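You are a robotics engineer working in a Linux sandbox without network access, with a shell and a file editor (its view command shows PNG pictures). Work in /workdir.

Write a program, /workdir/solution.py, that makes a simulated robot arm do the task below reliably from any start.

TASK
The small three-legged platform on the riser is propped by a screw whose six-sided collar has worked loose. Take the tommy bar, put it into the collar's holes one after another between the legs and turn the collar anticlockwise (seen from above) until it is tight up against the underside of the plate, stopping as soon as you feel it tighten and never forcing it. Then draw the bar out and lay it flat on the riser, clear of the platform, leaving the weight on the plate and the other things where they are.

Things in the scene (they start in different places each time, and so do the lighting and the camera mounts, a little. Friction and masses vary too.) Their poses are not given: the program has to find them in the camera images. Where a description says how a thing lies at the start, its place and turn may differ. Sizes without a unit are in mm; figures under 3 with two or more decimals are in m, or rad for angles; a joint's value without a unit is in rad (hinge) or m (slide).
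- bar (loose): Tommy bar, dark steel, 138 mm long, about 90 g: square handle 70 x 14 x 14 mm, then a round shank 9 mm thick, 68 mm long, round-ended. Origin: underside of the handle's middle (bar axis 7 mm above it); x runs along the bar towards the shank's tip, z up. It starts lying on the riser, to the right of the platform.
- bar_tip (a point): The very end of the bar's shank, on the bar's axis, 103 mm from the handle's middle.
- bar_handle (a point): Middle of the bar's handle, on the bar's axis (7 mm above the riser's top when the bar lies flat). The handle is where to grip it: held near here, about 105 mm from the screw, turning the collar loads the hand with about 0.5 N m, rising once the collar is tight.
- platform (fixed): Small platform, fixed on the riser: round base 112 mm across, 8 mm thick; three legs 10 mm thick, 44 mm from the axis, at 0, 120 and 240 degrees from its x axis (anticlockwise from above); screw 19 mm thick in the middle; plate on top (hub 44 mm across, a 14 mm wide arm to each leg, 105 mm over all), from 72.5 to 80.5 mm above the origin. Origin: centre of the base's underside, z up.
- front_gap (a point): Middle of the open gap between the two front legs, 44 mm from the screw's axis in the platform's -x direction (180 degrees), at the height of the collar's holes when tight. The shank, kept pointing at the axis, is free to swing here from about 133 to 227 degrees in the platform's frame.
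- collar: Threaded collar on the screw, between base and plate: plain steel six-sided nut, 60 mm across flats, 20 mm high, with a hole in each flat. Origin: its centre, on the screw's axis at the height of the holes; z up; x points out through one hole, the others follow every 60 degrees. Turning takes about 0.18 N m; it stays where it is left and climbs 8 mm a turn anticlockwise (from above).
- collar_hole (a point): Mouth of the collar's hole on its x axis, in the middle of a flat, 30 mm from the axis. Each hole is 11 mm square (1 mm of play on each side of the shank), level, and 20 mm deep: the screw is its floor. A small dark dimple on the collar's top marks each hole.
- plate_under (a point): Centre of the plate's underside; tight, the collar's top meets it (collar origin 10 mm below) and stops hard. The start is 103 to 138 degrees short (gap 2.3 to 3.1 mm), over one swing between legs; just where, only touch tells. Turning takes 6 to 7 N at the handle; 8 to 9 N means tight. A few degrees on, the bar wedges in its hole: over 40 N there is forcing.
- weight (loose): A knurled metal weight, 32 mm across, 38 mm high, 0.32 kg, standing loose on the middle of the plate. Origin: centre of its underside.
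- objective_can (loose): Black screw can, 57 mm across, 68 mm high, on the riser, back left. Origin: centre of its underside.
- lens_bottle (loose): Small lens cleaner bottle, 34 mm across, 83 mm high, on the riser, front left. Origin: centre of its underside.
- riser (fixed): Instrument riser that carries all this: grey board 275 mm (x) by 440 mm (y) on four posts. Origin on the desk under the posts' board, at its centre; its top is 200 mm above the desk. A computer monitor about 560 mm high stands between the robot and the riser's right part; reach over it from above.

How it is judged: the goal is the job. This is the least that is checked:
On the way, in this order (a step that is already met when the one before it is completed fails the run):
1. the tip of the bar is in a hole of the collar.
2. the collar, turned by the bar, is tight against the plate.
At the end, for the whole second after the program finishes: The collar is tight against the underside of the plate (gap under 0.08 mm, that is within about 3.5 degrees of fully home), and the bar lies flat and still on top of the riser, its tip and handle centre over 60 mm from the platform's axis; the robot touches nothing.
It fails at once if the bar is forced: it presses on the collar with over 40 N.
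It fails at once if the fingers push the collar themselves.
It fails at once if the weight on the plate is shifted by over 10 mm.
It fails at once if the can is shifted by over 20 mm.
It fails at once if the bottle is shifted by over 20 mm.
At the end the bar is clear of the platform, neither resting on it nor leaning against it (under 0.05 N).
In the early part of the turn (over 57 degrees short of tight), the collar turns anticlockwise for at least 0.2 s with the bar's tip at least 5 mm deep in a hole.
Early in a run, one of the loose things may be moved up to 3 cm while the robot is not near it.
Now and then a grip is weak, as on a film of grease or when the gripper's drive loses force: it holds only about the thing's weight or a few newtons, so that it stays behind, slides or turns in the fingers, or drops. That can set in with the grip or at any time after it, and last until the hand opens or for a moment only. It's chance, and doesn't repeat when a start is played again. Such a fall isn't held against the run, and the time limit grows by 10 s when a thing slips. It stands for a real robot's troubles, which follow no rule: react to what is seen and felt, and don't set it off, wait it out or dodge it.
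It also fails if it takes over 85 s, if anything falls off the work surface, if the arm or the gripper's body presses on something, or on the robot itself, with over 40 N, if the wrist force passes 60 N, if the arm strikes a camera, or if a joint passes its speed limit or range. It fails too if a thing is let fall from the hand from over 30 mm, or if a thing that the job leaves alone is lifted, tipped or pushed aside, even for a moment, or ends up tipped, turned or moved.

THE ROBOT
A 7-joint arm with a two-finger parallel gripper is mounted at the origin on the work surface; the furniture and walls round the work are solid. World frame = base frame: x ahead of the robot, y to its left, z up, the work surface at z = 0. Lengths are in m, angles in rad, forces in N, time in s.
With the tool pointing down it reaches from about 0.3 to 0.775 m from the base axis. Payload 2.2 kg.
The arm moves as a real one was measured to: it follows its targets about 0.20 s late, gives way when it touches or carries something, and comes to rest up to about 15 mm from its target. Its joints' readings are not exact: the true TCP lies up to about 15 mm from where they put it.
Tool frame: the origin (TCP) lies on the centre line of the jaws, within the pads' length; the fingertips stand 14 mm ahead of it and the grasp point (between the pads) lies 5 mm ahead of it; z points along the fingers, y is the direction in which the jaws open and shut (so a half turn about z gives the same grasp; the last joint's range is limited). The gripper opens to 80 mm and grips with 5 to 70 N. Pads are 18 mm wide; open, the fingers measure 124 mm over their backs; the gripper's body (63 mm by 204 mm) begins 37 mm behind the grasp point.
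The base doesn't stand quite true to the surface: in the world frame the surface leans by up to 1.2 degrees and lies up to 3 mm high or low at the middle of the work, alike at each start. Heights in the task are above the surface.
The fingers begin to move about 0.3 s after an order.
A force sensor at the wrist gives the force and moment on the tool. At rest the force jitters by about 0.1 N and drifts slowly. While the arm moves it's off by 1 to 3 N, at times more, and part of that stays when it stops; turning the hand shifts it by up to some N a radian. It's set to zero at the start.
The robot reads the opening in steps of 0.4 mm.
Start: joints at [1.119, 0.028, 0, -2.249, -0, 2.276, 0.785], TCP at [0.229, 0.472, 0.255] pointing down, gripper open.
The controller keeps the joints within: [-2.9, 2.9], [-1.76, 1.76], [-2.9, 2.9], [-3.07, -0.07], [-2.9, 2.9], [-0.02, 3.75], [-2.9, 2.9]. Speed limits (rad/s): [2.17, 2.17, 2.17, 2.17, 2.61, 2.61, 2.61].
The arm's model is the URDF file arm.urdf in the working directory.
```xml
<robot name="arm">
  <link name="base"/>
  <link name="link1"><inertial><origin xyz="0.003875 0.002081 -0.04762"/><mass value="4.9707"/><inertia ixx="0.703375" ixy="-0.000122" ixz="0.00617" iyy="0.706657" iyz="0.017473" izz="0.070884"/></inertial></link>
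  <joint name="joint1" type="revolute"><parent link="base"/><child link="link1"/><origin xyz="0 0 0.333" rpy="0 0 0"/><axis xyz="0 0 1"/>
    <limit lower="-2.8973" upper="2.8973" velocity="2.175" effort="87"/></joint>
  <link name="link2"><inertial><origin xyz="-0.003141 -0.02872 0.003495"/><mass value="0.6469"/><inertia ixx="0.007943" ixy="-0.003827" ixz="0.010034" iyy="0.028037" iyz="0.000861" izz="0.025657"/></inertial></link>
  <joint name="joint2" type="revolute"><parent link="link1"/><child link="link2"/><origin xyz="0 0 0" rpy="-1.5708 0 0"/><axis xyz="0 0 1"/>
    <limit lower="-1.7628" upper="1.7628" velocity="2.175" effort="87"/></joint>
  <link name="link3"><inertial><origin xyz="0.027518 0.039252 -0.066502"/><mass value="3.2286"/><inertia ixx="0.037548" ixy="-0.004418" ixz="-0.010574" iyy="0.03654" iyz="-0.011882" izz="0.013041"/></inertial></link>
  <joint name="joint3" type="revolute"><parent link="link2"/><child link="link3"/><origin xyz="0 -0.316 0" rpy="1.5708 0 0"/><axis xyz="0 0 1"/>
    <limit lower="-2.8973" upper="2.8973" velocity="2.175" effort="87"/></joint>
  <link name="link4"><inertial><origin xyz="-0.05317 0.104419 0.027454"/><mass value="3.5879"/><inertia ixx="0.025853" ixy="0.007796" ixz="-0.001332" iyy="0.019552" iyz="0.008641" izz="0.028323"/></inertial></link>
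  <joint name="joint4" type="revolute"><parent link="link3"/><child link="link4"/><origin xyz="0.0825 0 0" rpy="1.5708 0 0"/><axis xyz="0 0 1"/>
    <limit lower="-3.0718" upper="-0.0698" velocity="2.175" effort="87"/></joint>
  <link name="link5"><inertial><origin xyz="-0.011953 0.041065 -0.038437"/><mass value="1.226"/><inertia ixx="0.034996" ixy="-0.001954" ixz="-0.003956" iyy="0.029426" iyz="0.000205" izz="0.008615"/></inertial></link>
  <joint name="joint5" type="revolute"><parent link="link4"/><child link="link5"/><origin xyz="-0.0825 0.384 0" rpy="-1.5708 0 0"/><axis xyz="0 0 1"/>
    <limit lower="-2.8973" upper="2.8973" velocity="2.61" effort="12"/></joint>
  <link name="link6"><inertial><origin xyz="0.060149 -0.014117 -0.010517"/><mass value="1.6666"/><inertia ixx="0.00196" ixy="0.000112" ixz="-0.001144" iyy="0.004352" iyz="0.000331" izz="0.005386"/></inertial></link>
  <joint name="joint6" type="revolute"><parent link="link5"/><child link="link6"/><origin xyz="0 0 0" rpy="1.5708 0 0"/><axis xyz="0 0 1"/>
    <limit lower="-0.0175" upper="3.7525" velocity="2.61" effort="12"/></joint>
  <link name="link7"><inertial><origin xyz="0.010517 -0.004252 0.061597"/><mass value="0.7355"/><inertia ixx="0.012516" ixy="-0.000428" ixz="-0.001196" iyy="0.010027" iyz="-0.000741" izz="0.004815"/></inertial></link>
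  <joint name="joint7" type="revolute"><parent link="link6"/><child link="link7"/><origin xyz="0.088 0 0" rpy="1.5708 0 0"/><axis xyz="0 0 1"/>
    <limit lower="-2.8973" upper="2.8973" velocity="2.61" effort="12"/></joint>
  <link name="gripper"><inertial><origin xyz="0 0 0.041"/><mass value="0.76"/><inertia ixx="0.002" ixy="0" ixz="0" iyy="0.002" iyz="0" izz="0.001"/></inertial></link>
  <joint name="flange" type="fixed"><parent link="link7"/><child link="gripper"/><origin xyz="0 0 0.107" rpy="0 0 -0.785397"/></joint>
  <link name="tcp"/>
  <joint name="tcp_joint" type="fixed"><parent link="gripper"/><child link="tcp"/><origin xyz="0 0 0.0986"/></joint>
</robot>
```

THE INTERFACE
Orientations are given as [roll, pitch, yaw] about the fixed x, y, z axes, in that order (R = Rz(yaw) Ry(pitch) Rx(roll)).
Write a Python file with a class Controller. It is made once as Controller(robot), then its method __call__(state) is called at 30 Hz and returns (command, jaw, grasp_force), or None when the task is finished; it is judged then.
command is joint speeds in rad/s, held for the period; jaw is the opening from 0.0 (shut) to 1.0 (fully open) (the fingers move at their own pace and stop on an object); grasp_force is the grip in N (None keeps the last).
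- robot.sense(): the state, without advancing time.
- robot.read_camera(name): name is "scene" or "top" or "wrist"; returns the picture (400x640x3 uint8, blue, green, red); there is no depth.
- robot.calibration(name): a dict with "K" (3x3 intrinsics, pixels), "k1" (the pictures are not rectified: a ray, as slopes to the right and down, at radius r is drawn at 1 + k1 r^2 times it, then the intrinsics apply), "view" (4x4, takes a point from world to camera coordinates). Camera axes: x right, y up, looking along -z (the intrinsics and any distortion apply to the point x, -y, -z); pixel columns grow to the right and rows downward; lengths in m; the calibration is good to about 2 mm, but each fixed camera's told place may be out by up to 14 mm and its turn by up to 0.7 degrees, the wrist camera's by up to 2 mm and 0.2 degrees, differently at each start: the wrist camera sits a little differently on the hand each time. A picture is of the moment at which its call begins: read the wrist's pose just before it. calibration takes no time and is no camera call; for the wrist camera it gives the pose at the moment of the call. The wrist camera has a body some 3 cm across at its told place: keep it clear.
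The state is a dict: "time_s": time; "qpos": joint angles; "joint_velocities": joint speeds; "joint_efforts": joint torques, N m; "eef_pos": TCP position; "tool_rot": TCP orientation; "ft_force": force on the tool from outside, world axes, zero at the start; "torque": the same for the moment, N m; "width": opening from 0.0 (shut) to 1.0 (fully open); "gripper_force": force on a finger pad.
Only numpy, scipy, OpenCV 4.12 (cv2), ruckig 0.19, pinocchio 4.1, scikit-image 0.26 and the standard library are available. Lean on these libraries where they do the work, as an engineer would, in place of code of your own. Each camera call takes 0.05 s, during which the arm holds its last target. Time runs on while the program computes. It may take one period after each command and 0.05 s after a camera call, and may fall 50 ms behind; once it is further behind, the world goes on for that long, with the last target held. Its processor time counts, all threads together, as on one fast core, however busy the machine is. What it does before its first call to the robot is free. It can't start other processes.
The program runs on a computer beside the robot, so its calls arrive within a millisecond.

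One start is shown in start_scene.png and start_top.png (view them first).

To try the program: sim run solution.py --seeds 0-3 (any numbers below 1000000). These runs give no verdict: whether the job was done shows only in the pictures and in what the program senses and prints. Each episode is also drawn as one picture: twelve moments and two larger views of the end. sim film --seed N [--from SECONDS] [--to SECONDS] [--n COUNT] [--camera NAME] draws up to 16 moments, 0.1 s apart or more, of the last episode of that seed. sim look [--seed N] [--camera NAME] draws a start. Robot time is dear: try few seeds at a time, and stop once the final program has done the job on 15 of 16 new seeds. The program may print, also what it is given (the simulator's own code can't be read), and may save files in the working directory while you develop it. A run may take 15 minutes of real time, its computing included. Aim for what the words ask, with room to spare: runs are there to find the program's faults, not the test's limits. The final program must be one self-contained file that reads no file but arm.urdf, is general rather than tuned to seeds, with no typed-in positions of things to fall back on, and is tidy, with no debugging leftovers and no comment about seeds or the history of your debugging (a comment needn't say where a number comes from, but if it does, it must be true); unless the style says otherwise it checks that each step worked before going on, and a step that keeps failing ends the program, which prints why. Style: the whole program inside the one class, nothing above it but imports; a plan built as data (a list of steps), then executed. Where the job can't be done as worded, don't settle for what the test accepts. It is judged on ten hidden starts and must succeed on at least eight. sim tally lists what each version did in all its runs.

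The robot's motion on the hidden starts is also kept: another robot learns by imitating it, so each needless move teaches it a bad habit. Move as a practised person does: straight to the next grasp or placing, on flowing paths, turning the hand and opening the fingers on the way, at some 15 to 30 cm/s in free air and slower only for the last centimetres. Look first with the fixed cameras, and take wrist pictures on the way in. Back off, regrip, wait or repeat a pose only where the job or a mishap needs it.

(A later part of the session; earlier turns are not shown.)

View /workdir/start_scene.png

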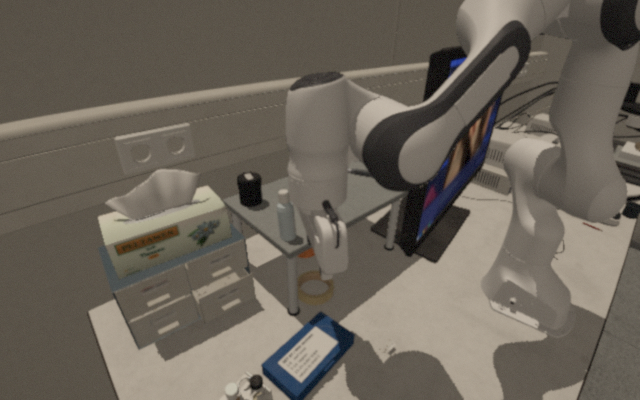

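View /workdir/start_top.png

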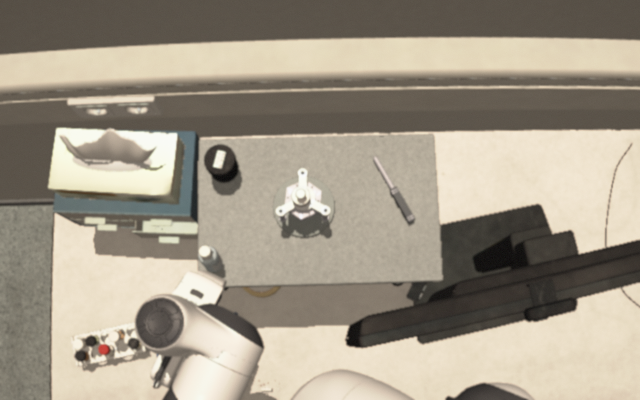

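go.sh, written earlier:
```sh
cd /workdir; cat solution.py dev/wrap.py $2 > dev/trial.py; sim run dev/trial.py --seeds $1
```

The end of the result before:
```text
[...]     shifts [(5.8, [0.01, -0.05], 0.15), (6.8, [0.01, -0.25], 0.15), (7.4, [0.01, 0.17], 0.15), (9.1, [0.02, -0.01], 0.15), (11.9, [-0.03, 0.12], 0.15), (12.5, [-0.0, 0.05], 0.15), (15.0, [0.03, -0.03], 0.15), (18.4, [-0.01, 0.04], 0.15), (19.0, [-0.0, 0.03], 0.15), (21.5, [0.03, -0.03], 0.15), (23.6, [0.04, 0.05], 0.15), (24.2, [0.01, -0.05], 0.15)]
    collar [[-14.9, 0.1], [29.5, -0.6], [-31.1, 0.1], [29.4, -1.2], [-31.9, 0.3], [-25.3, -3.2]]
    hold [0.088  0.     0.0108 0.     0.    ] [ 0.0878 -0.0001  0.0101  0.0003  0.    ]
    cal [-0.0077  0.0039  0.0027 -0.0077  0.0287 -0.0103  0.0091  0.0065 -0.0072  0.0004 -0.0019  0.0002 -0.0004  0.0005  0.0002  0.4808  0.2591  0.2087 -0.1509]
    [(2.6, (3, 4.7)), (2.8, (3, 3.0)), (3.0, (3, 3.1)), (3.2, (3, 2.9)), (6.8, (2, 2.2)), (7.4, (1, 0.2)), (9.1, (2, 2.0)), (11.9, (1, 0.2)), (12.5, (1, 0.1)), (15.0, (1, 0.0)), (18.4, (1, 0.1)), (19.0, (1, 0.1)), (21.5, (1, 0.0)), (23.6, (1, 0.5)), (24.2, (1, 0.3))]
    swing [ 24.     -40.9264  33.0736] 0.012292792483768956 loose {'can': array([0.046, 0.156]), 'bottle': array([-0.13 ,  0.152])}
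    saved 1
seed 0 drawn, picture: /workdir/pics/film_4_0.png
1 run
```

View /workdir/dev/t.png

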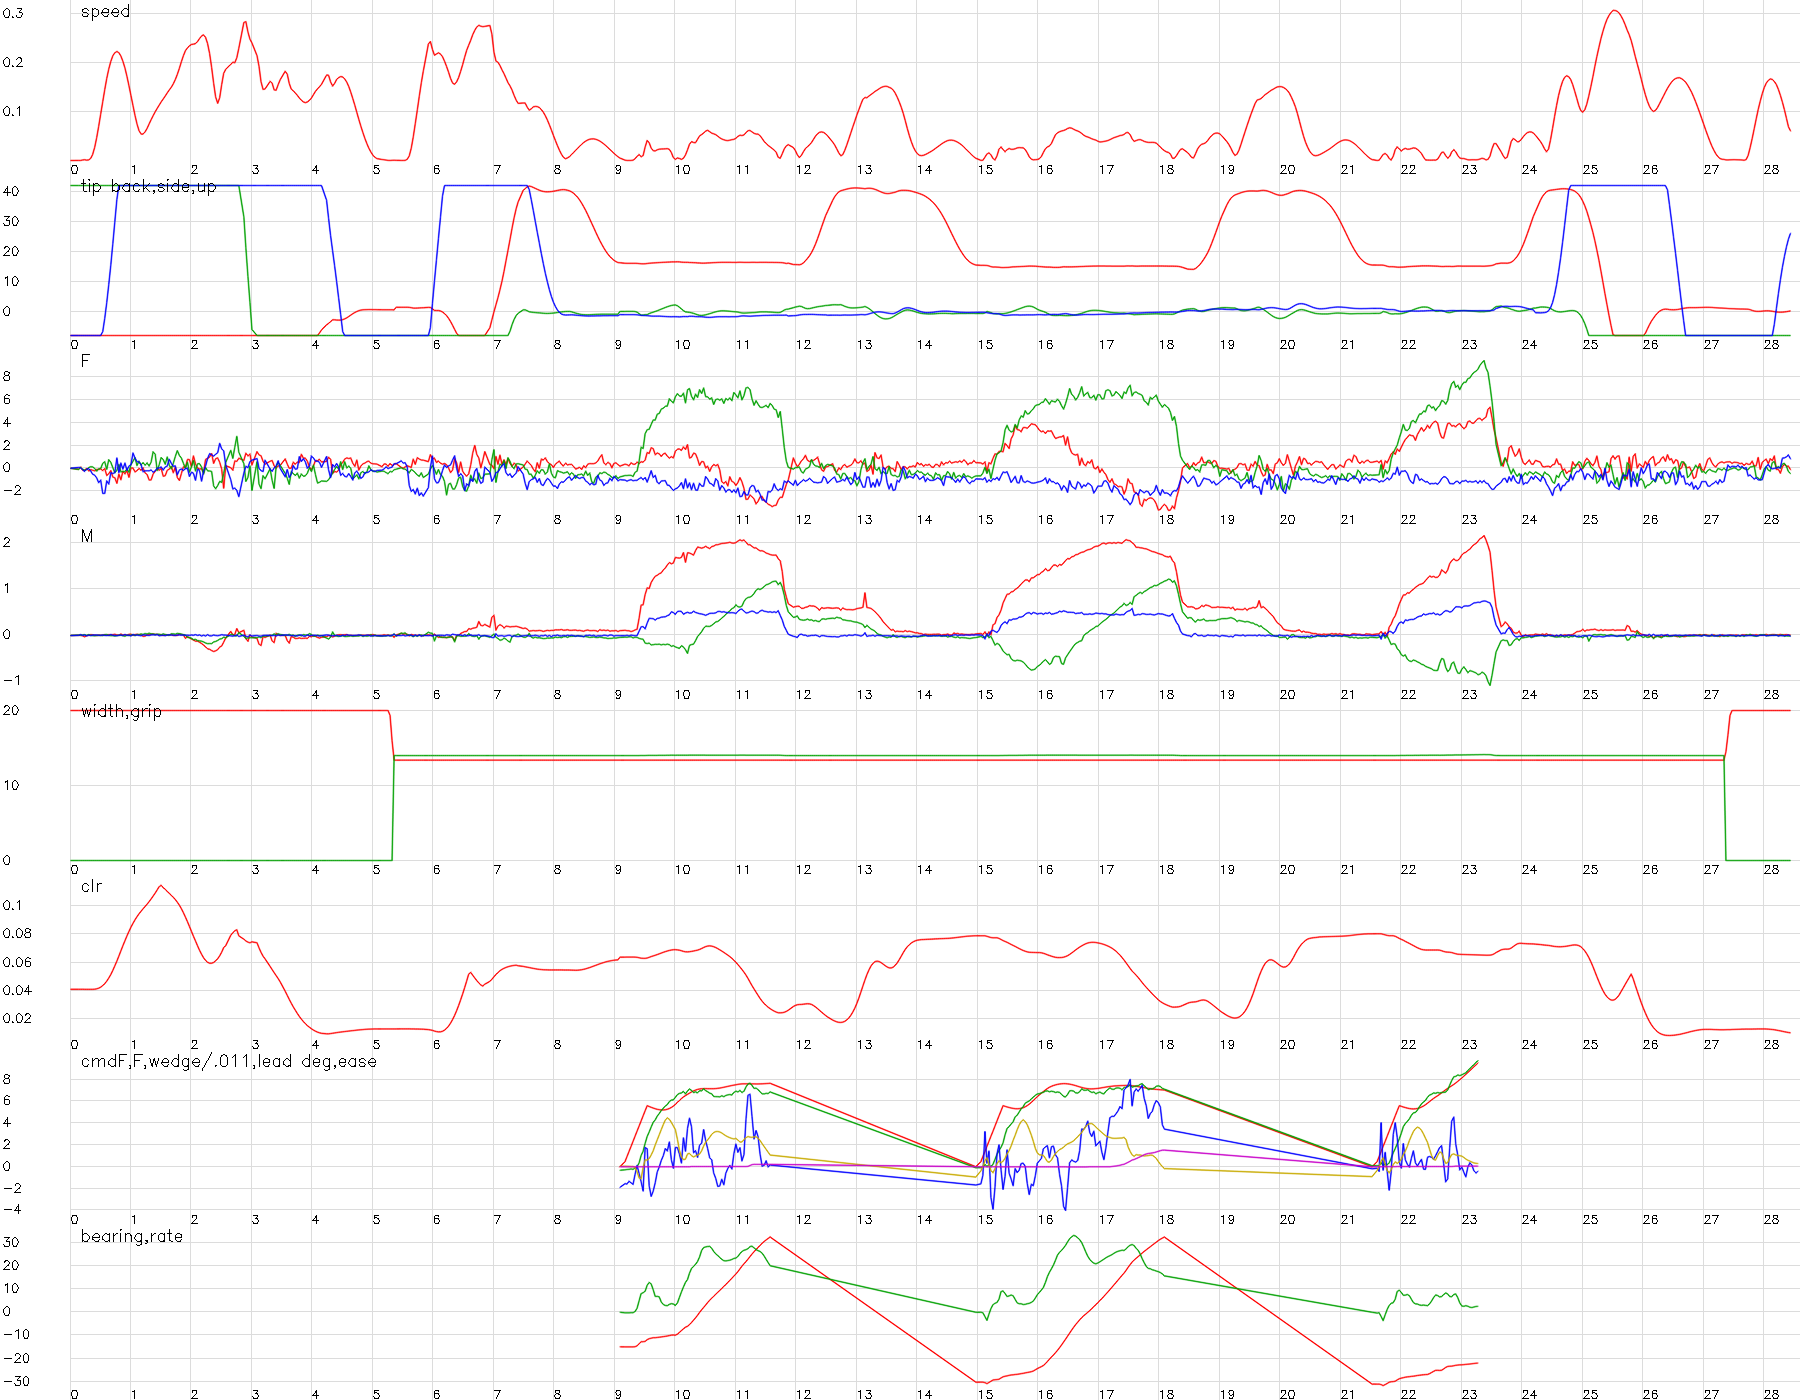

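```bash
cd /workdir; cat > dev/a13.py <<'E'
from dev.a11 import *
for n in (0,1):
    c,W,log=mk(n);c.turned=2.
    for p in W[-4:]:
        c.dimples=[];c._see_dimples(p['v']);print(n,p['step'],np.degrees(c._wrap(np.array(c.dimples),c.HOLE_STEP)))
E
python -m dev.a13; for s in 2 12 8; do sh dev/go.sh $s-$s; done
```

```text
0 _turn [23.3165]
0 _turn [25.1918 25.6033]
0 _turn [-28.6285 -28.614    7.1858]
0 lay []
1 _insert [28.5448 28.2807 28.1743  7.7609]
1 _turn [-28.3802 -28.3786   7.52  ]
1 _withdraw []
1 _check_end []
seed 2: ran (25.83 s, 0.05 s of it while the program computed)
  peaks (forces smoothed over 0.04 s; joint_speed as a share of its limit): {'wrist_N': 10.47, 'joint_speed': 0.64}
  printed:
       see_bar True [  22.6 -122.     7.2] 24.0 0.69 0.15
       see_bar True [  22.6 -122.4    6.5] 24.6 0.77 0.14
       see_bar True [  27.5 -142.8    6.7] 15.9 0.83 0.15
    Done: the collar is tight after 110 degrees and the bar is laid down.
    0.0_survey(0) 0.1_set_out(0) 3.4_pick_up(0) 5.8_carry(0) 8.4_insert(0) 9.6_turn(0) 12.9_withdraw(59) 13.6_change_hole(59) 14.9_insert(59) 16.0_turn(59) 19.8_withdraw(110) 20.5_lay_down(110) 24.4_check_end(110) 24.5_check_end(110)
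    shifts [(6.2, [0.01, 0.05], 0.15), (7.3, [-0.0, 0.25], 0.15), (7.9, [-0.0, 0.07], 0.15), (9.6, [0.01, -0.15], 0.15), (12.9, [-0.09, -0.0], 0.15), (13.6, [-0.02, -0.12], 0.15), (16.0, [0.01, 0.14], 0.15), (19.8, [-0.06, -1.15], 0.13), (20.5, [-0.04, -0.28], 0.12)]
    collar [[-31.8, -1.4], [25.8, inf], [-34.2, 3.3], [20.6, inf]]
    hold [0.096  0.     0.0108 0.     0.    ] [ 0.0947 -0.0013  0.0118 -0.001   0.    ]
    cal [-0.0025  0.0178 -0.0084 -0.0072  0.0226 -0.0037  0.0083  0.0059  0.0054  0.0026 -0.0029  0.0017 -0.0001 -0.0005  0.0001  0.4498  0.2292  0.2088 -0.1221]
    [(2.6, (3, 3.6)), (2.8, (3, 1.6)), (3.0, (3, 1.0)), (3.2, (3, 1.0)), (7.3, (3, 15.9)), (7.9, (1, 2.2)), (9.6, (1, 1.6)), (16.0, (1, 0.1))]
    swing [ 35.     -48.6237  29.3763] 0.01205825569995815 loose {'can': array([0.088, 0.192]), 'bottle': array([-0.075,  0.199])}
    saved 2
seed 2 drawn, picture: /workdir/pics/film_5_2.png
1 run
seed 12: ran (57.88 s, 0.18 s of it while the program computed)
  peaks (forces smoothed over 0.04 s; joint_speed as a share of its limit): {'wrist_N': 11.05, 'joint_speed': 0.66}
  printed:
       see_bar True [ -28.5 -108.3    8. ] 25.7 0.89 0.15
       see_bar True [ -28.5 -109.2    7.8] 24.7 0.92 0.15
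       see_bar True [ -29.6 -110.7    7.5] 40.8 0.95 0.15
    check_end: the bar does not lie flat and clear of the platform; recovering.
       see_bar True [ -29.4 -110.8    7.7] 40.9 0.84 0.15
       see_bar True [ -29.6 -110.7    7.6] 40.9 0.98 0.15
       see_bar True [ -26.9 -108.5    7.5] 41.3 0.92 0.14
    check_end: the bar does not lie flat and clear of the platform; recovering.
       see_bar True [ -26.8 -108.5    7.7] 41.2 0.89 0.15
       see_bar True [ -26.6 -108.7    7.7] 42.1 0.97 0.14
       see_bar True [ -27.  -108.1    7.5] 40.7 0.9 0.15
    check_end: the bar does not lie flat and clear of the platform; recovering.
       see_bar True [ -26.9 -108.1    7.5] 40.4 0.86 0.15
       see_bar True [ -26.4 -108.6    7.7] 41.9 0.96 0.13
       see_bar True [ -26.9 -108.5    7.5] 41.2 0.92 0.15
    check_end: the bar does not lie flat and clear of the platform; recovering.
       see_bar True [ -26.7 -108.6    7.7] 41.1 0.89 0.15
       see_bar True [ -26.6 -108.7    7.8] 42.2 0.96 0.14
       see_bar True [ -27.  -108.1    7.5] 40.7 0.9 0.15
    check_end: the bar does not lie flat and clear of the platform; giving up.
    0.0_survey(0) 0.1_set_out(0) 3.4_pick_up(0) 5.5_carry(0) 7.8_insert(0) 8.9_turn(0) 11.2_withdraw(32) 11.8_change_hole(32) 13.1_insert(32) 14.3_turn(32) 17.6_withdraw(87) 18.3_change_hole(87) 19.6_insert(87) 20.7_turn(87) 24.6_withdraw(124) 25.2_lay_down(124) 29.0_check_end(124) 29.1_search(124) 30.1_approach(124) 30.1_pick_up(124) 32.6_lay_down(124) 35.9_check_end(124) 36.0_search(124) 37.0_approach(124) 37.0_pick_up(124) 39.5_lay_down(124) 42.7_check_end(124) 42.8_search(124) 43.8_approach(124) 43.8_pick_up(124) 46.3_lay_down(124) 49.6_check_end(124) 49.6_search(124) 50.6_approach(124) 50.7_pick_up(124) 53.1_lay_down(124) 56.4_check_end(124) 56.4_check_end(124)
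    shifts [(5.9, [0.01, 0.04], 0.15), (6.7, [0.01, 0.16], 0.15), (7.2, [0.01, -0.66], 0.15), (8.9, [0.01, 0.38], 0.15), (11.2, [-0.15, 0.32], 0.15), (11.8, [-0.0, 0.16], 0.15), (14.3, [0.01, -0.16], 0.15), (17.6, [-0.15, 0.21], 0.15), (18.3, [-0.0, 0.06], 0.15), (20.7, [0.01, -0.17], 0.15), (24.6, [-0.16, 0.26], 0.15), (25.2, [0.0, -0.02], 0.15)]
    collar [[-1.6, inf], [30.1, -0.2], [-30.0, 2.4], [29.9, -1.8], [-31.9, 2.1], [12.5, -5.5]]
    hold [0.104  0.     0.0108 0.     0.    ] [ 0.1042 -0.0003  0.0105  0.0001  0.    ]
    cal [ 0.003   0.0038  0.0056 -0.0071  0.0289 -0.0073  0.0083  0.0092 -0.007  -0.0011 -0.0013  0.0008 -0.0001  0.0003  0.0001  0.4713  0.2538  0.2082 -0.0747]
    [(2.6, (3, 3.8)), (2.8, (3, 1.3)), (3.0, (3, 0.4)), (3.2, (3, 1.4)), (6.7, (2, 0.6)), (11.2, (1, 0.8)), (14.3, (1, 0.3)), (17.6, (1, 0.0)), (20.7, (1, 0.0)), (24.6, (1, 0.3))]
    swing [ 35.     -46.4381  33.5619] 0.014518259598169525 loose {'can': array([0.056, 0.152]), 'bottle': array([-0.107,  0.165])}
    saved 3
seed 12 drawn, picture: /workdir/pics/film_6_12.png
1 run
seed 8: ran (30.52 s, 0.05 s of it while the program computed)
  peaks (forces smoothed over 0.04 s; joint_speed as a share of its limit): {'wrist_N': 9.69, 'joint_speed': 0.67}
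  printed:
       see_bar True [ -49.3 -256.9    8.3] 19.0 1.1 0.15
       see_bar True [ -49.  -257.1    6.7] 18.1 0.97 0.15
       see_bar True [ -48.9 -258.3    7.3] 17.7 0.94 0.15
    Done: the collar is tight after 121 degrees and the bar is laid down.
    0.0_survey(0) 0.1_set_out(0) 3.4_pick_up(0) 5.4_carry(0) 8.2_insert(0) 9.3_turn(0) 12.7_withdraw(65) 13.4_change_hole(65) 14.7_insert(65) 15.8_turn(65) 19.1_withdraw(117) 19.8_change_hole(117) 21.1_insert(117) 22.2_turn(117) 24.2_withdraw(121) 24.8_lay_down(121) 29.1_check_end(121) 29.2_check_end(121)
    shifts [(5.8, [0.01, 0.0], 0.15), (7.1, [0.0, -0.16], 0.15), (7.6, [0.01, 0.14], 0.15), (9.3, [-0.07, -0.01], 0.15), (12.7, [0.02, 0.19], 0.15), (13.4, [0.02, 0.05], 0.15), (15.8, [-0.09, -0.14], 0.15), (19.1, [-0.04, 0.14], 0.15), (19.8, [0.01, 0.02], 0.15), (22.2, [-0.08, -0.12], 0.15), (24.2, [0.0, 0.14], 0.15), (24.8, [0.01, -0.18], 0.15)]
    collar [[-11.8, -0.4], [47.4, 5.0], [-7.6, 2.0], [47.3, 0.0], [-12.7, 1.3], [-4.1, -4.1]]
    hold [0.088  0.     0.0108 0.     0.    ] [ 0.089  -0.0006  0.0114  0.0014  0.    ]
    cal [-0.0061  0.0031  0.0013 -0.0113  0.0285 -0.0079  0.0111  0.0102 -0.0015  0.0002 -0.0007  0.0013 -0.0006  0.0012 -0.0001  0.491   0.3178  0.2066  0.1506]
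    [(2.4, (3, 2.6)), (2.6, (2, 0.7)), (2.8, (2, 2.4)), (3.0, (2, 1.4)), (7.1, (2, 5.1)), (7.6, (1, 3.3)), (9.3, (1, 6.7)), (12.7, (1, 19.9)), (13.4, (1, 0.1)), (15.8, (1, 0.5)), (19.1, (1, 0.5)), (19.8, (1, 1.1)), (22.2, (1, 0.0)), (24.2, (2, 5.4))]
    swing [  0.     -17.1569  50.8431] 0.012052635903701385 loose {'can': array([-0.07,  0.1 ]), 'bottle': array([-0.156,  0.124])}
    saved 4
seed 8 drawn, picture: /workdir/pics/film_7_8.png
1 run
```

```bash
cd /workdir && cat -n solution.py | sed -n 1,520p
```

```bash
cd /workdir && cat -n solution.py | sed -n 521,1100p
```

```bash
cd /workdir && cat dev/wrap.py dev/go.sh dev/show.py dev/a10.py dev/a11.py dev/ed.py dev/fake.py; ls dev dev/runs; sim tally
```

```text
     1	import itertools
     2	from collections import Counter, deque, namedtuple
     3	
     4	import cv2
     5	import numpy as np
     6	import pinocchio as pin
     7	from scipy.optimize import least_squares
     8	
     9	
    10	class Controller:
    11	    """Tightens the platform's collar with the tommy bar and puts the bar back."""
    12	
    13	    class Mishap(Exception):
    14	        """A step did not have the result it should."""
    15	
    16	    class Slip(Mishap):
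    17	        """The grip has weakened, or the bar has moved in the fingers or left them."""
    18	
    19	    View = namedtuple("View", "grey K k1 from_work")
    20	
    21	    # The things (m, rad); heights are above the riser's top.
    22	    RISER_TOP = 0.200
    23	    LEG_RADIUS, PLATE_TOP = 0.044, 0.0805
    24	    MOUTH_RADIUS, DIMPLE_RADIUS, HOLE_HEIGHT = 0.030, 0.0264, 0.0625
    25	    RISE_PER_RAD = 0.008 / (2 * np.pi)
    26	    HOLE_STEP = np.radians(60)
    27	    LEAST_TURN, MOST_TURN = np.radians(103), np.radians(138)
    28	    HANDLE_TO_TIP, HANDLE_TO_STRIPES, BAR_HALF = 0.103, 0.028, 0.007
    29	    MONITOR_HALF = 0.019
    30	
    31	    # How the job is done.
    32	    GRIP_AHEAD = 0.015
    33	    GRIP_DEPTH = 0.0108
    34	    GRIP_FORCE = 70.0
    35	    CARRY_HEIGHT = 0.137
    36	    TIP_OUT, TIP_IN = 0.040, 0.015
    37	    HALF_SWING = np.radians(42)
    38	    MOST_FAILURES = 5
    39	
    40	    # The arm.
    41	    DT, LAG = 1 / 30, 0.133
    42	    JOINT_STIFFNESS = np.array([40.0, 30, 50, 25, 35, 25, 10])
    43	    JOINT_DAMPING = np.array([4.9, 8.2, 5.8, 5.8, 3.5, 2.25, 1.2])
    44	    JOINT_FRICTION = np.array([0.75, 0.85, 0.83, 0.78, 1.15, 0.62, 0.41])
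    45	    FLANGE_STIFFNESS, FLANGE_DAMPING = np.repeat([400.0, 15.0], 3), np.repeat([36.0, 2.0], 3)
    46	    SHOULDER_OUT = np.array([-1.3, -1.55])
    47	    ARM_BALLS = ((5, (0, 0, -0.26), 0.055), (5, (0, 0, -0.225), 0.055), (5, (0, 0.035, -0.18), 0.047),
    48	                 (6, (0, 0, 0.012), 0.05), (6, (0, 0, -0.02), 0.05), (7, (0, 0, 0.07), 0.047),
    49	                 (7, (0.053, 0.053, 0.14), 0.035), (7, (-0.053, -0.053, 0.14), 0.035))
    50	
    51	    OFFSETS, LEAN, MOUNT, PLATFORM, YAW = slice(0, 7), slice(7, 9), slice(9, 15), slice(15, 18), 18
    52	
    53	    def __init__(self, robot):
    54	        cv2.setNumThreads(1)
    55	        self.robot = robot
    56	        self.model = pin.buildModelFromUrdf("arm.urdf")
    57	        self.data = self.model.createData()
    58	        self.tcp, self.flange = self.model.getFrameId("tcp"), self.model.getFrameId("gripper")
    59	        self.tight = False
    60	        self.script = self._execute()
    61	
    62	    def __call__(self, state):
    63	        self.state = state
    64	        return next(self.script, None)
    65	
    66	    # ------------------------------------------------------------------ pictures
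    67	
    68	    def _picture(self, name, from_work):
    69	        cal = self.robot.calibration(name)
    70	        grey = cv2.cvtColor(self.robot.read_camera(name), cv2.COLOR_BGR2GRAY).astype(np.float32)
    71	        return self.View(grey, cal["K"], cal["k1"], from_work)
    72	
    73	    @staticmethod
    74	    def _project(view, points):
    75	        p = points @ view.from_work.rotation.T + view.from_work.translation
    76	        slope = p[..., :2] / p[..., 2:]
    77	        slope = slope * (1 + view.k1 * (slope ** 2).sum(-1, keepdims=True))
    78	        return slope * np.diag(view.K)[:2] + view.K[:2, 2]
    79	
    80	    @staticmethod
    81	    def _plan_view(view, centre, half, step, heading=0.0):
    82	        """Log brightness on the level plane through centre; columns run along heading, rows to its left."""
    83	        n = np.round(np.broadcast_to(half, 2) / step).astype(int)
    84	        axes = pin.rpy.rpyToMatrix(0, 0, heading)[:, :2] * step
    85	        corner = centre - axes @ n
    86	        homography = np.c_[view.from_work.rotation @ axes, view.from_work.act(corner)]
    87	        maps = cv2.initUndistortRectifyMap(view.K, np.array([view.k1, 0, 0, 0]), np.linalg.inv(homography),
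    88	                                           np.eye(3), tuple(2 * n + 1), cv2.CV_32FC1)
    89	        seen = cv2.inRange(maps[0], 0, view.grey.shape[1] - 1) & cv2.inRange(maps[1], 0, view.grey.shape[0] - 1)
    90	        image = np.log(cv2.remap(view.grey, *maps, cv2.INTER_LINEAR, borderMode=cv2.BORDER_REPLICATE) + 8)
    91	        return image, seen, lambda col, row: corner + np.stack([col, row], -1) @ axes.T
    92	
    93	    @staticmethod
    94	    def _ring(radius):
    95	        n = int(np.ceil(radius))
    96	        ring = np.zeros((2 * n + 1, 2 * n + 1), np.uint8)
    97	        angles = np.linspace(0, 2 * np.pi, 16, endpoint=False)
    98	        ring[np.round(n + radius * np.sin(angles)).astype(int), np.round(n + radius * np.cos(angles)).astype(int)] = 1
    99	        return ring
   100	
   101	    def _spots(self, view, centre, half, step, ring, contrast):
   102	        """Spots darker than a whole ring about them: their places and how clear and brightly ringed each is."""
   103	        image, seen, to_work = self._plan_view(view, centre, half, step)
   104	        smooth = cv2.GaussianBlur(image, (0, 0), 0.13 * ring / step)
   105	        kernel = self._ring(ring / step)
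   106	        rim = cv2.erode(smooth, kernel)
   107	        depth = (rim - smooth) * (cv2.erode(seen, kernel, borderValue=0) > 0)
   108	        rows, cols = np.nonzero((depth == cv2.dilate(depth, np.ones(kernel.shape))) & (depth > contrast))
   109	        merit = (depth + rim)[rows, cols]
   110	        order = np.argsort(-merit)[:30]
   111	        n = len(kernel) // 2
   112	        dy, dx = np.mgrid[-n:n + 1, -n:n + 1]
   113	        spots = []
   114	        for row, col in zip(rows[order], cols[order]):
   115	            at = np.array([col, row], float)
   116	            for _ in range(2):
   117	                patch = cv2.getRectSubPix(image, kernel.shape, tuple(at))
   118	                weight = np.clip((rim[row, col] - patch) / depth[row, col] - 0.2, 1e-6, 0.5) * (np.hypot(dx, dy) < n)
   119	                at += np.average(dx, weights=weight), np.average(dy, weights=weight)
   120	            spots.append(to_work(*at))
   121	        return np.reshape(spots, (-1, 3)), merit[order]
   122	
   123	    def _find_legs(self, view, centre, half, step):
   124	        """The three dark screw heads on the plate: the platform's axis and the turn of its rear leg."""
   125	        spots, merit = self._spots(view, centre, half, step, 0.0053, 0.07)
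   126	        triples = np.array(list(itertools.combinations(range(len(spots)), 3)), int).reshape(-1, 3)
   127	        sides = np.linalg.norm(spots[triples] - spots[np.roll(triples, 1, axis=1)], axis=2) / np.sqrt(3)
   128	        misfit = (np.ptp(sides, axis=1) + 0.3 * np.abs(sides.mean(axis=1) - self.LEG_RADIUS)) / self.LEG_RADIUS
   129	        if not np.any(misfit < 0.09):
   130	            return None
   131	        legs = spots[triples[np.where(misfit < 0.09, merit[triples].mean(axis=1) - 4 * misfit, 0).argmax()]]
   132	        arms = (legs - legs.mean(axis=0)) @ [1, 1j, 0]
   133	        return legs.mean(axis=0), np.angle((arms ** 3).sum()) / 3
   134	
   135	    def _find_bar(self, view, centre, half, headings, least=0.3):
   136	        """The bar lying level at the height of centre, as a dark strip that a thin line continues.
   137	
   138	        Returns the middle of the handle and the heading of the shank, which is one of headings or its opposite.
   139	        """
   140	        step, best = 0.002, (least, None)
   141	
   142	        def at(image, along, across=0.0):
   143	            return np.roll(image, (-round(across / step), -round(along / step)), (0, 1))
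   144	
   145	        for heading in headings:
   146	            image, seen, to_work = self._plan_view(view, centre, (half + 0.09, half + 0.02), step, heading)
   147	            patch = cv2.blur(image, (11, 5))
   148	            valley = np.minimum(at(patch, 0, 0.014), at(patch, 0, -0.014)) - patch
   149	            parts = np.array([at(valley, along) for along in (-0.024, 0, 0.024)])
   150	            ends = np.minimum(at(patch, 0.046), at(patch, -0.046)) - cv2.blur(image, (33, 5))
   151	            handle = (parts.min(axis=0) + parts.mean(axis=0) + ends) / 3
   152	            slope = cv2.Sobel(cv2.blur(image, (13, 1)), -1, 0, 1, ksize=1)
   153	            line = np.minimum(cv2.blur(np.clip(slope, 0, 0.15), (1, 7)), cv2.blur(np.clip(-slope, 0, 0.15), (1, 7)))
   154	            for way in (1, -1):
   155	                shank = np.minimum(at(line, way * 0.054), at(line, way * 0.086))
   156	                score = ((handle + 8 * shank) * (handle > 0.1) * (seen > 0))[10:-10, 45:-45]
   157	                row, col = np.unravel_index(score.argmax(), score.shape)
   158	                if score[row, col] > best[0]:
   159	                    best = score[row, col], (to_work(col + 45, row + 10), self._wrap(heading + np.pi * (way < 0)))
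   160	        self.dbg = best[0]
   161	        return best[1]
   162	
   163	    def _find_stripes(self, view, tip_from_work, end, along, across):
   164	        """The middle of the two light stripes round the handle's front (end 1) or rear (-1), on its top face.
   165	
   166	        The search reaches along and across from where a bar with its tip at that frame would have them.
   167	        """
   168	        step = 0.00025
   169	        expected = np.array([end * self.HANDLE_TO_STRIPES - self.HANDLE_TO_TIP, 0, self.BAR_HALF])
   170	        image, seen, to_bar = self._plan_view(view._replace(from_work=view.from_work * tip_from_work), expected,
   171	                                              (along + 0.005, across + 0.009), step)
   172	        image = cv2.blur(image, (3, 3))
   173	        ridge = image - np.maximum(np.roll(image, 8, 1), np.roll(image, -8, 1))
   174	        pair = np.clip(np.minimum(np.roll(ridge, 8, 1), np.roll(ridge, -8, 1)), 0, None) * (seen > 0)
   175	        score = cv2.blur(np.minimum(pair, 0.15), (3, 55), borderType=cv2.BORDER_CONSTANT)[:, 20:-20]
   176	        row, col = np.unravel_index(score.argmax(), score.shape)
   177	        self.dbg_stripe = score.max()
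   178	        if score[row, col] < 0.05:
   179	            return None
   180	        rows, cols = np.arange(max(row - 36, 0), min(row + 37, len(pair))), col + np.arange(15, 26)
   181	        found = pair[np.ix_(rows, cols)]
   182	        width = np.clip(found.max(axis=1) / np.median(found.max(axis=1)) - 0.35, 0, 0.2)
   183	        return to_bar(np.average(cols, weights=found.sum(axis=0)), np.average(rows, weights=width)) - expected
   184	
   185	    def _find_monitor(self, view):
   186	        """The left end and the direction of the monitor's middle line, at the height of the wrist."""
   187	        centre = self._under_camera(view, self.RISER_TOP + 0.25)
   188	        image, seen, to_work = self._plan_view(view, centre, (0.25, 0.4), 0.002)
   189	        image = cv2.GaussianBlur(image, (0, 0), 1)
   190	        black = np.percentile(image[seen > 0], 3)
   191	        mask = cv2.morphologyEx(np.uint8((image < black + 0.6) & (seen > 0)), cv2.MORPH_OPEN, np.ones((9, 9)))
   192	        labels = cv2.connectedComponents(mask)[1]
   193	        darkness = np.bincount(labels.ravel(), np.maximum(black + 0.4 - image, 0).ravel())
   194	        mask = labels == 1 + darkness[1:].argmax()
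   195	        rows = np.nonzero(mask.any(axis=1))[0]
   196	        face = to_work(mask.argmax(axis=1)[rows], rows)[:, :2]
   197	        left = face[-1, 1] - 0.01
   198	        face = face[(face[:, 1] < left - 0.025) & (face[:, 1] > left - 0.18)]
   199	        slope, x = np.polyfit(face[:, 1] - left, face[:, 0], 1)
   200	        way = -np.array([slope, 1]) / np.hypot(slope, 1)
   201	        return np.array([x, left]) + self.MONITOR_HALF * (way + [-way[1], way[0]]), way
   202	
   203	    def _find_can(self, view, near, half):
   204	        image, seen, to_work = self._plan_view(view, np.r_[near[:2], self.RISER_TOP + 0.06], half + 0.025, 0.002)
   205	        rim = cv2.dilate(cv2.blur(image, (2, 2)), self._ring(11.5), borderValue=10)
   206	        row, col = np.unravel_index(rim.argmin(), rim.shape)
   207	        return to_work(col, row)[:2] if rim[row, col] < np.percentile(image, 70) - 0.75 else None
   208	
   209	    def _find_bottle(self, view, near, half, others):
   210	        """The bottle, by its round white cap, away from the other things' places."""
   211	        step = 0.001
   212	        image, _, to_work = self._plan_view(view, np.r_[near[:2], self.RISER_TOP + 0.083], half + 0.014, step)
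   213	        radius = np.hypot(*np.mgrid[-14:15, -14:15]) * step
   214	        cap = np.float32(np.clip((0.012 - radius) / 0.004, 0, 1))
   215	        match = cv2.matchTemplate(image, cap, cv2.TM_CCOEFF_NORMED, mask=np.float32(radius < 0.0135))
   216	        places = to_work(*np.indices(match.shape)[::-1] + 14)[..., :2]
   217	        match[~(image[14:-14, 14:-14] > np.median(image) + 0.1) | ~np.isfinite(match)] = 0
   218	        for place in others:
   219	            match[np.linalg.norm(places - place, axis=-1) < 0.035] = 0
   220	        self.dbg = match.max()
   221	        return places.reshape(-1, 2)[match.argmax()] if match.max() > 0.4 else None
   222	
   223	    @staticmethod
   224	    def _under_camera(view, height):
   225	        camera = view.from_work.inverse()
   226	        return camera.translation + camera.rotation[:, 2] * (height - camera.translation[2]) / camera.rotation[2, 2]
   227	
   228	    @staticmethod
   229	    def _ahead(heading):
   230	        return np.array([np.cos(heading), np.sin(heading), 0.0])
   231	
   232	    @staticmethod
   233	    def _wrap(angle, period=2 * np.pi):
   234	        return (angle + period / 2) % period - period / 2
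   235	
   236	    # ------------------------------------------------------------------ calibration by the platform
   237	
   238	    @property
   239	    def axis(self):
   240	        """Where the screw's axis meets the riser's top."""
   241	        return self.cal[self.PLATFORM]
   242	
   243	    def _hand(self, q, cal):
   244	        """The true pose of the TCP for the joint readings q, in a frame that is level with the riser."""
   245	        pin.forwardKinematics(self.model, self.data, q + cal[self.OFFSETS])
   246	        level = pin.SE3(pin.exp3(np.r_[cal[self.LEAN], 0]), np.zeros(3))
   247	        return level * pin.updateFramePlacement(self.model, self.data, self.tcp)
   248	
   249	    def _wrist_from_work(self, q, cal):
   250	        return (self._hand(q, cal) * pin.exp6(cal[self.MOUNT]) * self.wrist_mount).inverse()
   251	
   252	    def _told_pose(self, name):
   253	        return pin.SE3(np.diag([1.0, -1, -1, 1]) @ self.robot.calibration(name)["view"])
   254	
   255	    def _leg_heads(self, cal):
< truncated lines 256-282 >
...  282	            return None
   283	        pixels = self._project(view, spots[nearest])
   284	        self.covariance[self.PLATFORM, self.PLATFORM] += np.eye(3) * 0.00012 ** 2
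   285	        spread = np.linalg.cholesky(self.covariance)
   286	
   287	        def misfit(x):
   288	            cal = self.cal + spread @ x
   289	            moved = view._replace(from_work=self._wrist_from_work(self.seen_at, cal))
   290	            return np.r_[x, (self._project(moved, self._leg_heads(cal)[legs]) - pixels).ravel() / 0.35]
   291	
   292	        fit = least_squares(misfit, np.zeros(len(self.cal)), max_nfev=5, xtol=1e-3)
   293	        self.dbg_cal = (len(legs), fit.cost)
   294	        if fit.cost > 25:
   295	            return None
   296	        self.cal = self.cal + spread @ fit.x
   297	        self.covariance = spread @ np.linalg.inv(fit.jac.T @ fit.jac) @ spread.T
   298	        self.sightings += 1
   299	        return view._replace(from_work=self._wrist_from_work(self.seen_at, self.cal))
   300	
   301	    def _hole_height(self):
   302	        return self.HOLE_HEIGHT - self.RISE_PER_RAD * max((self.LEAST_TURN + self.MOST_TURN) / 2 - self.turned, 0)
   303	
   304	    def _see_dimples(self, view):
   305	        """Notes the bearings of the dimples on the collar's top."""
   306	        top = self.axis + [0, 0, self._hole_height() + 0.0103]
   307	        spots, _ = self._spots(view, top, 0.033, 0.0003, 0.0025, 0.2)
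   308	        arms = (spots - top) @ [1, 1j, 0]
   309	        self.dimples += list(np.angle(arms[np.abs(np.abs(arms) - self.DIMPLE_RADIUS) < 0.0012]))
   310	
   311	    def _holes(self):
   312	        """The bearing of one of the holes, from the dimples that agree best, or None."""
   313	        if not self.dimples:
   314	            return None
   315	        apart = self._wrap(np.subtract.outer(self.dimples, self.dimples), self.HOLE_STEP)
   316	        agree = np.abs(apart) < np.radians(2.5)
   317	        best = agree.sum(axis=1).argmax()
   318	        return self.dimples[best] - np.median(apart[best, agree[best]])
   319	
   320	    def _watch_platform(self):
   321	        view = yield from self._look()
   322	        corrected = self._calibrate(view)
   323	        if corrected is not None:
   324	            self._see_dimples(corrected)
   325	        return corrected or view
   326	
   327	    # ------------------------------------------------------------------ motion
   328	
   329	    @property
   330	    def now(self):
   331	        return self.state["time_s"]
   332	
   333	    @property
   334	    def width(self):
   335	        return 0.08 * self.state["width"]
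   336	
   337	    def _move(self, duration, delay=0.0, **goal):
   338	        """Adds a smooth stroke of the named coordinates to those under way; returns the time at which it ends."""
   339	        for name, value in goal.items():
   340	            self.strokes.append((name, value - self.goal[name], self.now + delay, duration))
   341	            self.goal[name] = value
   342	        return self.now + delay + duration
   343	
   344	    def _course(self, later=0.0):
   345	        """The coordinates at this moment, or that much later."""
   346	        self.strokes = [stroke for stroke in self.strokes if stroke[2] + stroke[3] > self.now]
   347	        course = dict(self.goal)
   348	        for name, change, start, duration in self.strokes:
   349	            u = min(max(self.now + later - start, 0) / duration, 1)
   350	            course[name] = course[name] - change * (1 - u ** 3 * (10 - 15 * u + 6 * u * u))
   351	        return course
   352	
   353	    def _brake(self):
   354	        """Ends the strokes under way with a short, smooth stop."""
   355	        here, soon = self._course(), self._course(0.01)
   356	        changes = {name: (soon[name] - here[name]) / 0.01 * 0.4 / 1.875 for name in here}
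   357	        self.goal = {name: here[name] + changes[name] / 2 for name in here}
   358	        self.strokes = [(name, change, self.now - 0.2, 0.4) for name, change in changes.items()]
   359	
   360	    @staticmethod
   361	    def _held(hold):
   362	        """The frame of the bar's tip (x along the bar, z up) in the TCP's frame."""
   363	        return pin.SE3(pin.rpy.rpyToMatrix(np.pi, hold[3], hold[4]), np.array(hold[:3]))
   364	
   365	    def _hold_at(self, ahead):
   366	        return np.array([self.HANDLE_TO_TIP - ahead, 0, self.GRIP_DEPTH, 0, 0])
   367	
   368	    def _roll(self, heading):
   369	        """How far the hand leans left about the bar: more as the swing brings the wrist towards the monitor."""
   370	        u = np.clip((heading + np.radians(25)) / np.radians(45), 0, 1)
   371	        return u * u * (3 - 2 * u)
   372	
   373	    def _pose(self, c):
   374	        """The TCP's pose: the bar aims along heading at the point aim, with its tip short of it by back."""
   375	        turn = pin.rpy.rpyToMatrix(-c["lean"] * self._roll(c["heading"]), -c["pitch"], c["heading"])
   376	        return pin.SE3(turn, c["aim"] - turn[:, 0] * c["back"]) * self._held(c["hold"]).inverse()
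   377	
   378	    def _solve(self, pose, q, shoulder, rounds=3):
   379	        """Joint angles near q that put the TCP at pose, with the first two joints as near to shoulder as may be."""
   380	        freedom = np.array([1, 1 / 3, 1e3, 1e3, 1e3, 1e3, 1e3])
   381	        for _ in range(rounds):
   382	            jacobian = pin.computeFrameJacobian(self.model, self.data, q, self.tcp, pin.LOCAL_WORLD_ALIGNED)
   383	            at = pin.updateFramePlacement(self.model, self.data, self.tcp)
   384	            error = np.r_[pose.translation - at.translation, pin.log3(pose.rotation @ at.rotation.T)]
   385	            pull = np.r_[0.5 * (shoulder - q[:2]), np.zeros(5)]
   386	            loose = jacobian * freedom
   387	            q = q + pull + loose.T @ np.linalg.solve(loose @ jacobian.T + 1e-6 * np.eye(6), error - jacobian @ pull)
   388	        return q
   389	
   390	    def _tick(self, lead=0.0, push=None):
   391	        """One control period. The arm is a spring with dry friction, so its target is set off by what these take.
   392	
   393	        push is a force for the bar to exert and the point where it does.
   394	        """
   395	        course = self._course()
   396	        level = pin.SE3(pin.exp3(-np.r_[course["arm"][self.LEAN], 0]), np.zeros(3))
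   397	        offsets, out = course["arm"][self.OFFSETS], course["elbow"]
   398	        shoulder = self.shoulder_start + (self.SHOULDER_OUT - self.shoulder_start) * [out, out ** 2.5]
   399	        last_time, last = self.history[-1]
   400	        q = self._solve(level * self._pose(course), last + offsets, shoulder) - offsets
   401	        q = np.clip(q, self.model.lowerPositionLimit + 0.06, self.model.upperPositionLimit - 0.06)
   402	        period = max(self.now - last_time, self.DT)
   403	        speed = (q - last) / period
   404	        acceleration = np.clip(2 * (speed - self.speed) / (period + self.period), -6, 6)
   405	        self.speed, self.period = speed, period
   406	        self.history.append((self.now, q))
   407	        times, past = map(np.array, zip(*self.history))
   408	        error = np.array([np.interp(self.now - self.LAG, times, joint) for joint in past.T]) - self.state["qpos"]
   409	
   410	        jacobian = pin.computeFrameJacobian(self.model, self.data, q, self.flange, pin.LOCAL_WORLD_ALIGNED)
   411	        flange = pin.updateFramePlacement(self.model, self.data, self.flange).translation
   412	        stiffness = np.diag(self.JOINT_STIFFNESS) + jacobian.T * self.FLANGE_STIFFNESS @ jacobian
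   413	        damping = np.diag(self.JOINT_DAMPING) + jacobian.T * self.FLANGE_DAMPING @ jacobian
   414	        inertia = pin.crba(self.model, self.data, q) + 0.05 * np.eye(7)
   415	        self.sliding = np.clip(self.sliding + (speed + 3 * error * (not self.touching)) * self.DT / 0.0007, -1, 1)
   416	        if not self.touching:
   417	            self.trim = np.clip(self.trim + 2 * self.DT * np.clip(stiffness @ error, -0.6, 0.6), -1.5, 1.5)
   418	        torque = 0.85 * self.JOINT_FRICTION * self.sliding + self.trim + damping @ speed + inertia @ acceleration
   419	        if push is not None:
   420	            force, point = push
   421	            torque += jacobian.T @ np.r_[force, np.cross(level.act(point) - flange, force)]
   422	        target = q + (lead - self.DT) * speed + 0.5 * error + np.linalg.solve(stiffness, torque)
   423	        target = np.clip(target, self.model.lowerPositionLimit + 0.02, self.model.upperPositionLimit - 0.02)
   424	        command = np.clip((target - self.target) / self.DT, -2.0, 2.0)
   425	        self.target = self.target + command * self.DT
   426	        self.error = error
   427	        yield command, self.opening / 0.08, self.grip_force
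   428	        self.load += 0.35 * (np.r_[self.state["ft_force"], self.state["torque"]] - self.load)
   429	        if self.grip_width is None or self.state["gripper_force"] > 0.5 * self.GRIP_FORCE:
   430	            self.firm_at = self.now
   431	        if self.grip_width is not None and abs(self.width - self.grip_width) > 0.0014:
   432	            raise self.Slip("the fingers have lost their hold on the handle")
   433	        if self.now > self.firm_at + 0.25:
   434	            raise self.Slip("the grip has gone weak")
   435	
   436	    def _until(self, time):
   437	        while self.now < time:
   438	            yield from self._tick()
   439	
   440	    def _tip(self):
   441	        """The measured frame of the bar's tip."""
   442	        return self._hand(self.state["qpos"], self.cal) * self._held(self.goal["hold"])
   443	
   444	    # ------------------------------------------------------------------ clearance
   445	
   446	    def _balls(self):
   447	        """The things on the riser as balls (x, y, z, radius): the platform's, and the can's and bottle's."""
   448	        heads = self._leg_heads(self.cal)
   449	        platform = [[*(head - [0, 0, drop]), 0.0085] for head in heads for drop in (0.006, 0.022, 0.038, 0.06)]
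   450	        platform += [[*(0.7 * head + 0.3 * heads.mean(axis=0) - [0, 0, 0.006]), 0.009] for head in heads]
   451	        platform += [[*(self.axis + [0, 0, z]), r] for z, r in ((0.06, 0.035), (0.105, 0.019))]
   452	        shapes = {"can": ((0.025, 0.03), (0.052, 0.031)), "bottle": ((0.02, 0.018), (0.047, 0.018), (0.073, 0.013))}
   453	        loose = [[*(self.axis + [*place, z]), r] for name, place in self.loose.items() for z, r in shapes[name]]
   454	        return np.array(platform), np.reshape(loose, (-1, 4))
   455	
   456	    @staticmethod
   457	    def _hand_room(pose, opening, balls):
   458	        """The least gap between the balls and the gripper's body, its fingers and the wrist camera."""
   459	        middles = np.array([[0, 0, -0.077], [0, 0, -0.009], [0.076, -0.009, -0.078]])
   460	        halves = np.array([[0.0315, 0.102, 0.045], [0.011, opening / 2 + 0.022, 0.023], [0.016, 0.016, 0.016]])
   461	        inside = np.abs(((balls[:, :3] - pose.translation) @ pose.rotation)[:, None] - middles) - halves
   462	        gaps = np.linalg.norm(np.maximum(inside, 0), axis=2) + np.minimum(inside.max(axis=2), 0)
   463	        return (gaps - balls[:, 3:]).min(initial=1.0)
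   464	
   465	    def _monitor_room(self, pose):
   466	        """The least gap between the arm and the monitor when the TCP is at pose."""
   467	        self.posture = self._solve(pose, self.posture, self.SHOULDER_OUT, rounds=4)
   468	        pin.forwardKinematics(self.model, self.data, self.posture)
   469	        end, way = self.monitor
   470	        points = np.array([self.data.oMi[j].act(np.array(at, float))[:2] for j, at, _ in self.ARM_BALLS])
   471	        points -= self.axis[:2] + end
   472	        gaps = np.linalg.norm(points - np.outer(np.maximum(points @ way, 0), way), axis=1)
   473	        return (gaps - [radius for _, _, radius in self.ARM_BALLS]).min() - self.MONITOR_HALF
   474	
   475	    def _over(self, point, heading, hold):
   476	        """Coordinates that put the upright hand's grip on the bar at point."""
   477	        return dict(aim=point, heading=heading, back=-hold[0], hold=hold, lean=0.0, pitch=0.0)
   478	
   479	    def _choose_grasp(self):
   480	        """A grip near the bar's balance point; the hand is set aside or askew only as far as it needs the room.
   481	
   482	        Returns its coordinates and the opening. The closing fingers slide the bar the rest of the way.
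   483	        """
   484	        middle, heading = self.axis + self.bar[0], self.bar[1]
   485	        balls = np.vstack(self._balls())
   486	        options = itertools.product((0, 0.008, 0.016, 0.026), (0, -0.008, 0.008, -0.015, 0.015, -0.021),
   487	                                    np.radians([0, 8, -8, 16]))
   488	        best = (np.inf, None)
   489	        for effort, behind, aside, askew in sorted((1.6 * b + abs(s) + 0.07 * abs(a), b, s, a) for b, s, a in options):
   490	            if effort > best[0]:
   491	                break
   492	            ahead = self.GRIP_AHEAD - behind
   493	            point = middle + ahead * self._ahead(heading) + aside * self._ahead(heading + np.pi / 2)
   494	            grasp = self._over(point, heading + askew, self._hold_at(ahead))
   495	            opening = min(0.04 + 2 * abs(aside) + 0.02 * abs(askew), 0.08)
   496	            pose = self._pose(grasp)
   497	            room = self._hand_room(pose, opening, balls)
   498	            cost = effort + 20 * max(0.007 - room, 0)
   499	            if cost < best[0]:
   500	                cost += 3 * max(0.012 - self._monitor_room(pose), 0)
   501	            if cost < best[0]:
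   502	                best = cost, (grasp, opening, room)
   503	        grasp, opening, room = best[1]
   504	        if room < 0 or self._monitor_room(self._pose(grasp)) < -0.015:
   505	            raise self.Mishap("there is no room for the hand at the bar")
   506	        return grasp, opening
   507	
   508	    def _at_hole(self, heading, back, height=None):
   509	        height = self._hole_height() if height is None else height
   510	        return dict(aim=self.axis + [0, 0, height], heading=heading, back=back, lean=self.lean, pitch=0.0)
   511	
   512	    def _latest(self):
   513	        """The coordinates that follow from the calibration: the arm's errors and the bar's place in the hand."""
   514	        held = pin.exp6(self.cal[self.MOUNT]) * self.wrist_mount * self.tip_in_camera
   515	        return dict(arm=self.cal[:9], hold=np.r_[held.translation, -np.arcsin(held.rotation[2, 0]), 0])
   516	
   517	    def _choose_swing(self):
   518	        """The hand's lean and the range of headings that keep clear of the monitor, the can and the bottle."""
   519	        headings = self.cal[self.YAW] + np.linspace(-1, 1, 8) * self.HALF_SWING
   520	        fine = np.linspace(headings[0], headings[-1], 43)
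```

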